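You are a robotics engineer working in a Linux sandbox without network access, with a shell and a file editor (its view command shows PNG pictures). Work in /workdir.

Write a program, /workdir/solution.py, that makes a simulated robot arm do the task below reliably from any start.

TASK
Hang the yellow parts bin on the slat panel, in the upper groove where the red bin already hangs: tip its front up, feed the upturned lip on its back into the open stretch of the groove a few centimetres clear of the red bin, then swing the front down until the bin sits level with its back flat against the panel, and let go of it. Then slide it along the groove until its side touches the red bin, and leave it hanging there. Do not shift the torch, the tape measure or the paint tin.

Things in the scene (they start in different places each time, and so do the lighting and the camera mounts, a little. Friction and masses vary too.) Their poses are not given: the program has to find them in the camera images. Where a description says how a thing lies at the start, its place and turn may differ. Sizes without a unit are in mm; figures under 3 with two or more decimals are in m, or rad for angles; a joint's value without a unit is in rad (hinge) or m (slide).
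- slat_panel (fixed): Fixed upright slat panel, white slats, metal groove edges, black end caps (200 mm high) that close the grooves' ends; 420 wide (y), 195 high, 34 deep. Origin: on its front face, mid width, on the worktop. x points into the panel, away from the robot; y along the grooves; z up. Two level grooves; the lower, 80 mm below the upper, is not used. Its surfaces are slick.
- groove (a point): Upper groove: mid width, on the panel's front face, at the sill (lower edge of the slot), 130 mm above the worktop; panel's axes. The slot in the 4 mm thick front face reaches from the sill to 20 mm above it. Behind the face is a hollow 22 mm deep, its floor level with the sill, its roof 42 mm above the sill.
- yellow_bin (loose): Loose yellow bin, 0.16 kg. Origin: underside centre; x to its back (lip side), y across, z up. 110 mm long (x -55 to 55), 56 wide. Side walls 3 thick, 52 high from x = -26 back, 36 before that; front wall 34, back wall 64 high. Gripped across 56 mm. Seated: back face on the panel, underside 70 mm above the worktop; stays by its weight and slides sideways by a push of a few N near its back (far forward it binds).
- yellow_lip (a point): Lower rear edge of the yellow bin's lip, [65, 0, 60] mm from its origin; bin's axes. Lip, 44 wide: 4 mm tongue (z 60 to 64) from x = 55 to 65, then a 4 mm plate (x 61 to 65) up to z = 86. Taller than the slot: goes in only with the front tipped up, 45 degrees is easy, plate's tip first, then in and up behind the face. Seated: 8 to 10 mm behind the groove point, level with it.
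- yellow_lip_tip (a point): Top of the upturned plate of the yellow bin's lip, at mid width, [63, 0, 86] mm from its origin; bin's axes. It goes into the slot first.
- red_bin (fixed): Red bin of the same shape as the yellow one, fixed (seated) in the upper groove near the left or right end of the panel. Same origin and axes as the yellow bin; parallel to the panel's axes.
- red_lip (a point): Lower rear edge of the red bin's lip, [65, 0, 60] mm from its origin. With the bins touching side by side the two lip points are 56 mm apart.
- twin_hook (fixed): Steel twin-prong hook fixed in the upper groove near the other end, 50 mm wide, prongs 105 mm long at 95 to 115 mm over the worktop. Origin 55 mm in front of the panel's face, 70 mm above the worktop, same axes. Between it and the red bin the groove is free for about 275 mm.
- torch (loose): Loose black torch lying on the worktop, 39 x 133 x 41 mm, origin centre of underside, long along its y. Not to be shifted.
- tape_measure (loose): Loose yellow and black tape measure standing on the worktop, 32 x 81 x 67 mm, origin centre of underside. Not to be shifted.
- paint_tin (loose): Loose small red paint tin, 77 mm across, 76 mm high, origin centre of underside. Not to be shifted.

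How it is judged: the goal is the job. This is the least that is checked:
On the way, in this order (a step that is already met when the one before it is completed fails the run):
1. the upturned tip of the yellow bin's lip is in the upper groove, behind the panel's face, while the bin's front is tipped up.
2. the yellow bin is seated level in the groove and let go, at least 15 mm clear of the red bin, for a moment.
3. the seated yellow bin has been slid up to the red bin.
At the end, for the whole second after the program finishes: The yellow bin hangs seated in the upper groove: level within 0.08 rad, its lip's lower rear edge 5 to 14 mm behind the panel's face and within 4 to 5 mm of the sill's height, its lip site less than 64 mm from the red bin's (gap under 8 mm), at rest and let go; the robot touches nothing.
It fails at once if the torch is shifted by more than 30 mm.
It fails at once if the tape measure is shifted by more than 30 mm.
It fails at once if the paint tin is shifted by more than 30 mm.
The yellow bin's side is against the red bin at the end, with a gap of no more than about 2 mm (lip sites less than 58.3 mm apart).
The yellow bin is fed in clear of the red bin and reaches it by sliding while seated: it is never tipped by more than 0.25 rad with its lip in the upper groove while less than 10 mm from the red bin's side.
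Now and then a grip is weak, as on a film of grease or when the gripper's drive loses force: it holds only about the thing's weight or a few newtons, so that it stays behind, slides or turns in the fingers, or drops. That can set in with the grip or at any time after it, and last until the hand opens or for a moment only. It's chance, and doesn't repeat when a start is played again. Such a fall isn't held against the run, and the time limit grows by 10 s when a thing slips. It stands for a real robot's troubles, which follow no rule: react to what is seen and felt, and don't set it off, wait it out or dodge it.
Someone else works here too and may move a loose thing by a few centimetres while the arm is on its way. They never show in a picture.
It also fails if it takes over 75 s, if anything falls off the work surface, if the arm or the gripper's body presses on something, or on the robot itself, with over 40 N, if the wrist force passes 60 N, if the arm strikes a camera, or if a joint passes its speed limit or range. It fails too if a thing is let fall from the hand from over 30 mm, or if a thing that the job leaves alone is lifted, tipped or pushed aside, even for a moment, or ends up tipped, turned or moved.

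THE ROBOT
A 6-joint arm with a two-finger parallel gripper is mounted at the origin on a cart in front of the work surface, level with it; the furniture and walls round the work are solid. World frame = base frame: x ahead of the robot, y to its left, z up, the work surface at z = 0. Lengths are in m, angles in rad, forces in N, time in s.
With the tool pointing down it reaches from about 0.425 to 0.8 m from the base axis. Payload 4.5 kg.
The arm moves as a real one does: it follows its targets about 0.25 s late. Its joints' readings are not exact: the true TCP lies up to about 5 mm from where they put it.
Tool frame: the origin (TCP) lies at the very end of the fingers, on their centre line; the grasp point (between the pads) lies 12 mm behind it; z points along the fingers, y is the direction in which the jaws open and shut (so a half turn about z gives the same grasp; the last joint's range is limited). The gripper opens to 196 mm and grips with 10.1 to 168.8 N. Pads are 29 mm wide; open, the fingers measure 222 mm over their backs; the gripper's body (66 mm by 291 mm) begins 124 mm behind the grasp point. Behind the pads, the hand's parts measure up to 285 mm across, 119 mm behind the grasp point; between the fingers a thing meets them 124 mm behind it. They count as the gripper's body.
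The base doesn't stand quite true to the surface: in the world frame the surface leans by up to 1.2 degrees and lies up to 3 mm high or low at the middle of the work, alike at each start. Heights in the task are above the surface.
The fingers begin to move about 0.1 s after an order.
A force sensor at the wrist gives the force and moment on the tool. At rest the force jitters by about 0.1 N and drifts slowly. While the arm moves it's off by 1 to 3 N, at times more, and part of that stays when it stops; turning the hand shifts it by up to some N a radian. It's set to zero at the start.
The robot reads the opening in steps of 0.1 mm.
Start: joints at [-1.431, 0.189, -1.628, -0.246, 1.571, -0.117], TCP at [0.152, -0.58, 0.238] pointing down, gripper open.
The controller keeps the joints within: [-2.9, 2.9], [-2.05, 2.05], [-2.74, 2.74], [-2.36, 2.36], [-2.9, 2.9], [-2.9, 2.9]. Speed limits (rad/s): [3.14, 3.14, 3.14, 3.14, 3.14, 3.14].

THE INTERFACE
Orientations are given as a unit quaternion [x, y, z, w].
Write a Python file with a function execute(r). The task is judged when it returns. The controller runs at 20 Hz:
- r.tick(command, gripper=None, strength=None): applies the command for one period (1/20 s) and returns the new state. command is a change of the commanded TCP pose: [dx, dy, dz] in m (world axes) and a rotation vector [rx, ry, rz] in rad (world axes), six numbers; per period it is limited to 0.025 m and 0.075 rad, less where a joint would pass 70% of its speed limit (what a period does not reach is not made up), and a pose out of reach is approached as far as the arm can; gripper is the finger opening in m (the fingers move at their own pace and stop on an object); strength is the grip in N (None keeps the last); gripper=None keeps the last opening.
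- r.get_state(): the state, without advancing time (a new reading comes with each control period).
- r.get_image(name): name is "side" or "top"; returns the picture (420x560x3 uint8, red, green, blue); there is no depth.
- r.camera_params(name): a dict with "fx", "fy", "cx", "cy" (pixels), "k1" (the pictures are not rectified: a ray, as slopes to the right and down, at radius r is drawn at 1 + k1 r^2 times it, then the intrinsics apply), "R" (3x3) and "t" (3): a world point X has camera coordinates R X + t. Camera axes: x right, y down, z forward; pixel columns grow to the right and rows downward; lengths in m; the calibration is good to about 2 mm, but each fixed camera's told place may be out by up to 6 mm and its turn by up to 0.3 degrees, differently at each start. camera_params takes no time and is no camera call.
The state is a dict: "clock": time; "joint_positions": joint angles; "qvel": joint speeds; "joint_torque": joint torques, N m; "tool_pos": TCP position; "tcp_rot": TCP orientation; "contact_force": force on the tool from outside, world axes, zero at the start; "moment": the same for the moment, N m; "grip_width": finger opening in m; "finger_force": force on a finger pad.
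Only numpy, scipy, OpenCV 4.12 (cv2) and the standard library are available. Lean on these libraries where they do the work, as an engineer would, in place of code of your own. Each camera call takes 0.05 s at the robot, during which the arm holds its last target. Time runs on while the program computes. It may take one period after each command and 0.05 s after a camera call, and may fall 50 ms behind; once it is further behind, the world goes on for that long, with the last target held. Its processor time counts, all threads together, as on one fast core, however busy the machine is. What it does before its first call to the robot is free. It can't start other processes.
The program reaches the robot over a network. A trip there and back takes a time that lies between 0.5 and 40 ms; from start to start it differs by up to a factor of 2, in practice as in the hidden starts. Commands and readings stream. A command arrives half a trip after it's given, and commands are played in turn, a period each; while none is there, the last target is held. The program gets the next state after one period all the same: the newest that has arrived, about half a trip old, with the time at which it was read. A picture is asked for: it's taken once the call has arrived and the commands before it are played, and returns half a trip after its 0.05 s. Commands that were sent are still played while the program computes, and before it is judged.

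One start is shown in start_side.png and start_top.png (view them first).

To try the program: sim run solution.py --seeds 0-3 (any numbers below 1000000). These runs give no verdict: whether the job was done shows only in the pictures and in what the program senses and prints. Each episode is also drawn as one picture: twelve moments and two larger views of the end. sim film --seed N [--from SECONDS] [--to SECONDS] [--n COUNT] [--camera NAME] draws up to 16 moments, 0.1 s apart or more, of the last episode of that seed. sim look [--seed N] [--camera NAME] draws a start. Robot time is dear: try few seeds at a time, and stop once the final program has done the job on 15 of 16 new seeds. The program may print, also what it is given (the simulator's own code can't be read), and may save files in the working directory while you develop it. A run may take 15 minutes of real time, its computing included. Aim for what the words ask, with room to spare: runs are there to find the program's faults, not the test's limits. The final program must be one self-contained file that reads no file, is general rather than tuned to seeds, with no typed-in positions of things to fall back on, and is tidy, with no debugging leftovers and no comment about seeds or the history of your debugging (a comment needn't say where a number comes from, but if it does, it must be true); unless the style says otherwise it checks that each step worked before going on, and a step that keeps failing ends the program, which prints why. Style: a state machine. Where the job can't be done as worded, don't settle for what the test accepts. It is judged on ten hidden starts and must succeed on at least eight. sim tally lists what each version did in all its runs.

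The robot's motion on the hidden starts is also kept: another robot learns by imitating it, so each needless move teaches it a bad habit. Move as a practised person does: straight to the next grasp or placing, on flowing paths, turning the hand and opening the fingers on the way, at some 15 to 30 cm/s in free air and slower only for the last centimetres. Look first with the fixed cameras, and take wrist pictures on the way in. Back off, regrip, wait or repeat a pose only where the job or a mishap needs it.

View /workdir/start_side.png

View /workdir/start_top.png

```bash
cd /workdir; ls -la; sim --help; nproc; python3 -V
```

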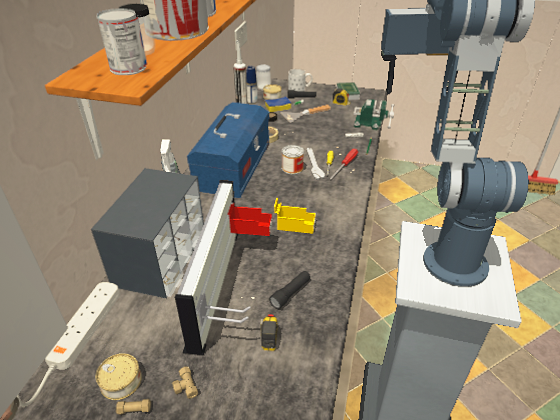

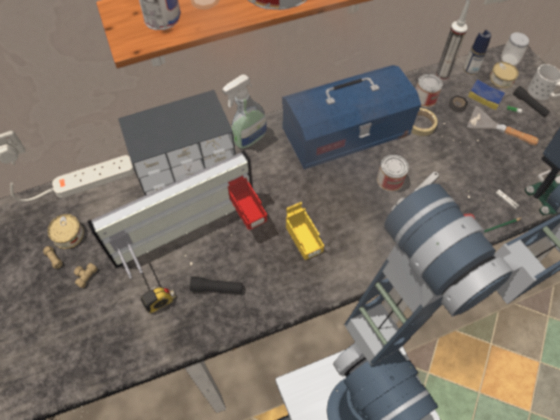

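```text
total 684
drwxr-xr-x  3 agent agent   4096 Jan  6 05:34 .
drwxr-xr-x 23 root  root    4096 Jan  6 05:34 ..
drwxr-xr-x  2 agent agent   4096 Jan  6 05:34 pics
-rw-r--r--  1 agent agent 352893 Jan  1  1970 start_side.png
-rw-r--r--  1 agent agent 328432 Jan  1  1970 start_top.png
usage: sim [-h] {run,look,film,tally} ...

positional arguments:
  {run,look,film,tally}

options:
  -h, --help            show this help message and exit
4
Python 3.13.15
```

```bash
cd /workdir; for c in run look film tally; do sim $c --help; done; ls pics; python3 -c "import matplotlib, PIL" ; pip list 2>/dev/null
```

```text
usage: sim run [-h] [--seeds SEEDS] [--film] program

positional arguments:
  program

options:
  -h, --help     show this help message and exit
  --seeds SEEDS
  --film
usage: sim look [-h] [--seed SEED] [--camera CAMERA]

options:
  -h, --help       show this help message and exit
  --seed SEED
  --camera CAMERA
usage: sim film [-h] [--seed SEED] [--from START] [--to STOP] [--n N]
                [--camera CAMERA]

options:
  -h, --help       show this help message and exit
  --seed SEED
  --from START
  --to STOP
  --n N
  --camera CAMERA
usage: sim tally [-h] [program]

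positional arguments:
  program

options:
  -h, --help  show this help message and exit
Traceback (most recent call last):
  File "<string>", line 1, in <module>
    import matplotlib, PIL
ModuleNotFoundError: No module named 'matplotlib'
```

```bash
cd /workdir; mkdir -p data; cat > cap.py <<'E'
import numpy as np, pickle, os, time
def execute(r):
    d={'state':r.get_state()}
    for n in ('side','top'):
        d[n]=[r.get_image(n) for _ in range(3)]; d[n+'_p']=r.camera_params(n)
    k=len([f for f in os.listdir('/workdir/data') if f.startswith('cap')])
    pickle.dump(d,open('/workdir/data/cap_%d_%d.pkl'%(k,os.getpid()),'wb'))
    print(k,d['state'],d['side_p'],d['top_p'])
E
time sim run cap.py --seeds 0-1; ls data pics
```

```text
seed 0: ran (1.73 s)
  peaks (forces smoothed over 0.04 s; joint_speed as a share of its limit): {'wrist_N': 0.05, 'joint_speed': 0.0}
  printed:
    1 {'clock': 0.0, 'joint_positions': array([-1.43100387,  0.1888791 , -1.62876223, -0.24562004,  1.57080336,
           -0.1170113 ]), 'qvel': array([ 0.0006104 , -0.00079575, -0.00105243, -0.00051094, -0.00090675,
           -0.00017234]), 'joint_torque': array([-4.78940023e-02, -4.32600363e+01,  2.91556120e+01, -8.17964866e+00,
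           -2.84179760e-02,  2.43889480e-03]), 'tool_pos': array([ 0.15234969, -0.57989568,  0.23795593]), 'tcp_rot': array([ 7.91830145e-01, -6.10741064e-01, -4.35531975e-04, -4.30640717e-04]), 'contact_force': array([0., 0., 0.]), 'moment': array([-7.15873912e-05, -1.00725746e-03,  6.09300515e-04]), 'finger_force': 0.0, 'grip_width': 0.19656} {'fx': 454.9982263195689, 'fy': 454.9982263195689, 'cx': 277.9168113524427, 'cy': 210.40024927907888, 'k1': 0.036305208120431975, 'R': array([[-0.96997454, -0.24282056, -0.01369565],
           [-0.13630361,  0.58939163, -0.79626556],
           [ 0.20142175, -0.77049055, -0.60479219]]), 't': array([0.47852273, 0.14839185, 1.29306473])} {'fx': 516.9453532704019, 'fy': 516.9453532704019, 'cx': 282.365953538846, 'cy': 213.0736968164314, 'k1': -0.11463975756567911, 'R': array([[-0.37791933, -0.92572612,  0.01442684],
           [-0.79651779,  0.31714902, -0.5147581 ],
           [ 0.47194956, -0.20602827, -0.85721407]]), 't': array([0.21693364, 0.45192701, 1.16796946])}
seed 1: ran (1.7 s)
  peaks (forces smoothed over 0.04 s; joint_speed as a share of its limit): {'wrist_N': 0.05, 'joint_speed': 0.0}
  printed:
    0 {'clock': 0.0, 'joint_positions': array([-1.43099853,  0.18888399, -1.62876967, -0.24562535,  1.57080487,
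           -0.11699719]), 'qvel': array([ 1.87455676e-05, -3.78675953e-04, -9.26240969e-04, -1.90465220e-04,
            7.39624572e-04,  5.74187608e-04]), 'joint_torque': array([-4.65090741e-02, -4.32684110e+01,  2.91587729e+01, -8.17870022e+00,
           -2.13606899e-02,  5.83159022e-03]), 'tool_pos': array([ 0.15235307, -0.57989344,  0.2379503 ]), 'tcp_rot': array([ 7.91827463e-01, -6.10744537e-01, -4.37519223e-04, -4.33628586e-04]), 'contact_force': array([0., 0., 0.]), 'moment': array([0.01167469, 0.00778268, 0.00439915]), 'finger_force': 0.0, 'grip_width': 0.19656} {'fx': 454.9982263195689, 'fy': 454.9982263195689, 'cx': 277.9168113524427, 'cy': 210.40024927907888, 'k1': 0.036305208120431975, 'R': array([[-0.97426655, -0.22521372, -0.00913564],
           [-0.13198772,  0.60289138, -0.78682986],
           [ 0.18271268, -0.76537623, -0.61710235]]), 't': array([0.47569519, 0.142406  , 1.31841322])} {'fx': 516.9453532704019, 'fy': 516.9453532704019, 'cx': 282.365953538846, 'cy': 213.0736968164314, 'k1': -0.11463975756567911, 'R': array([[-0.42730063, -0.90410807, -0.00166539],
           [-0.78320174,  0.37107672, -0.49889588],
           [ 0.45167378, -0.21187419, -0.86666033]]), 't': array([0.21508335, 0.4194622 , 1.1731804 ])}
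2 run
data:
cap_0_898.pkl
cap_1_897.pkl

pics:

real	0m13.131s
user	0m0.033s
sys	0m0.008s
```

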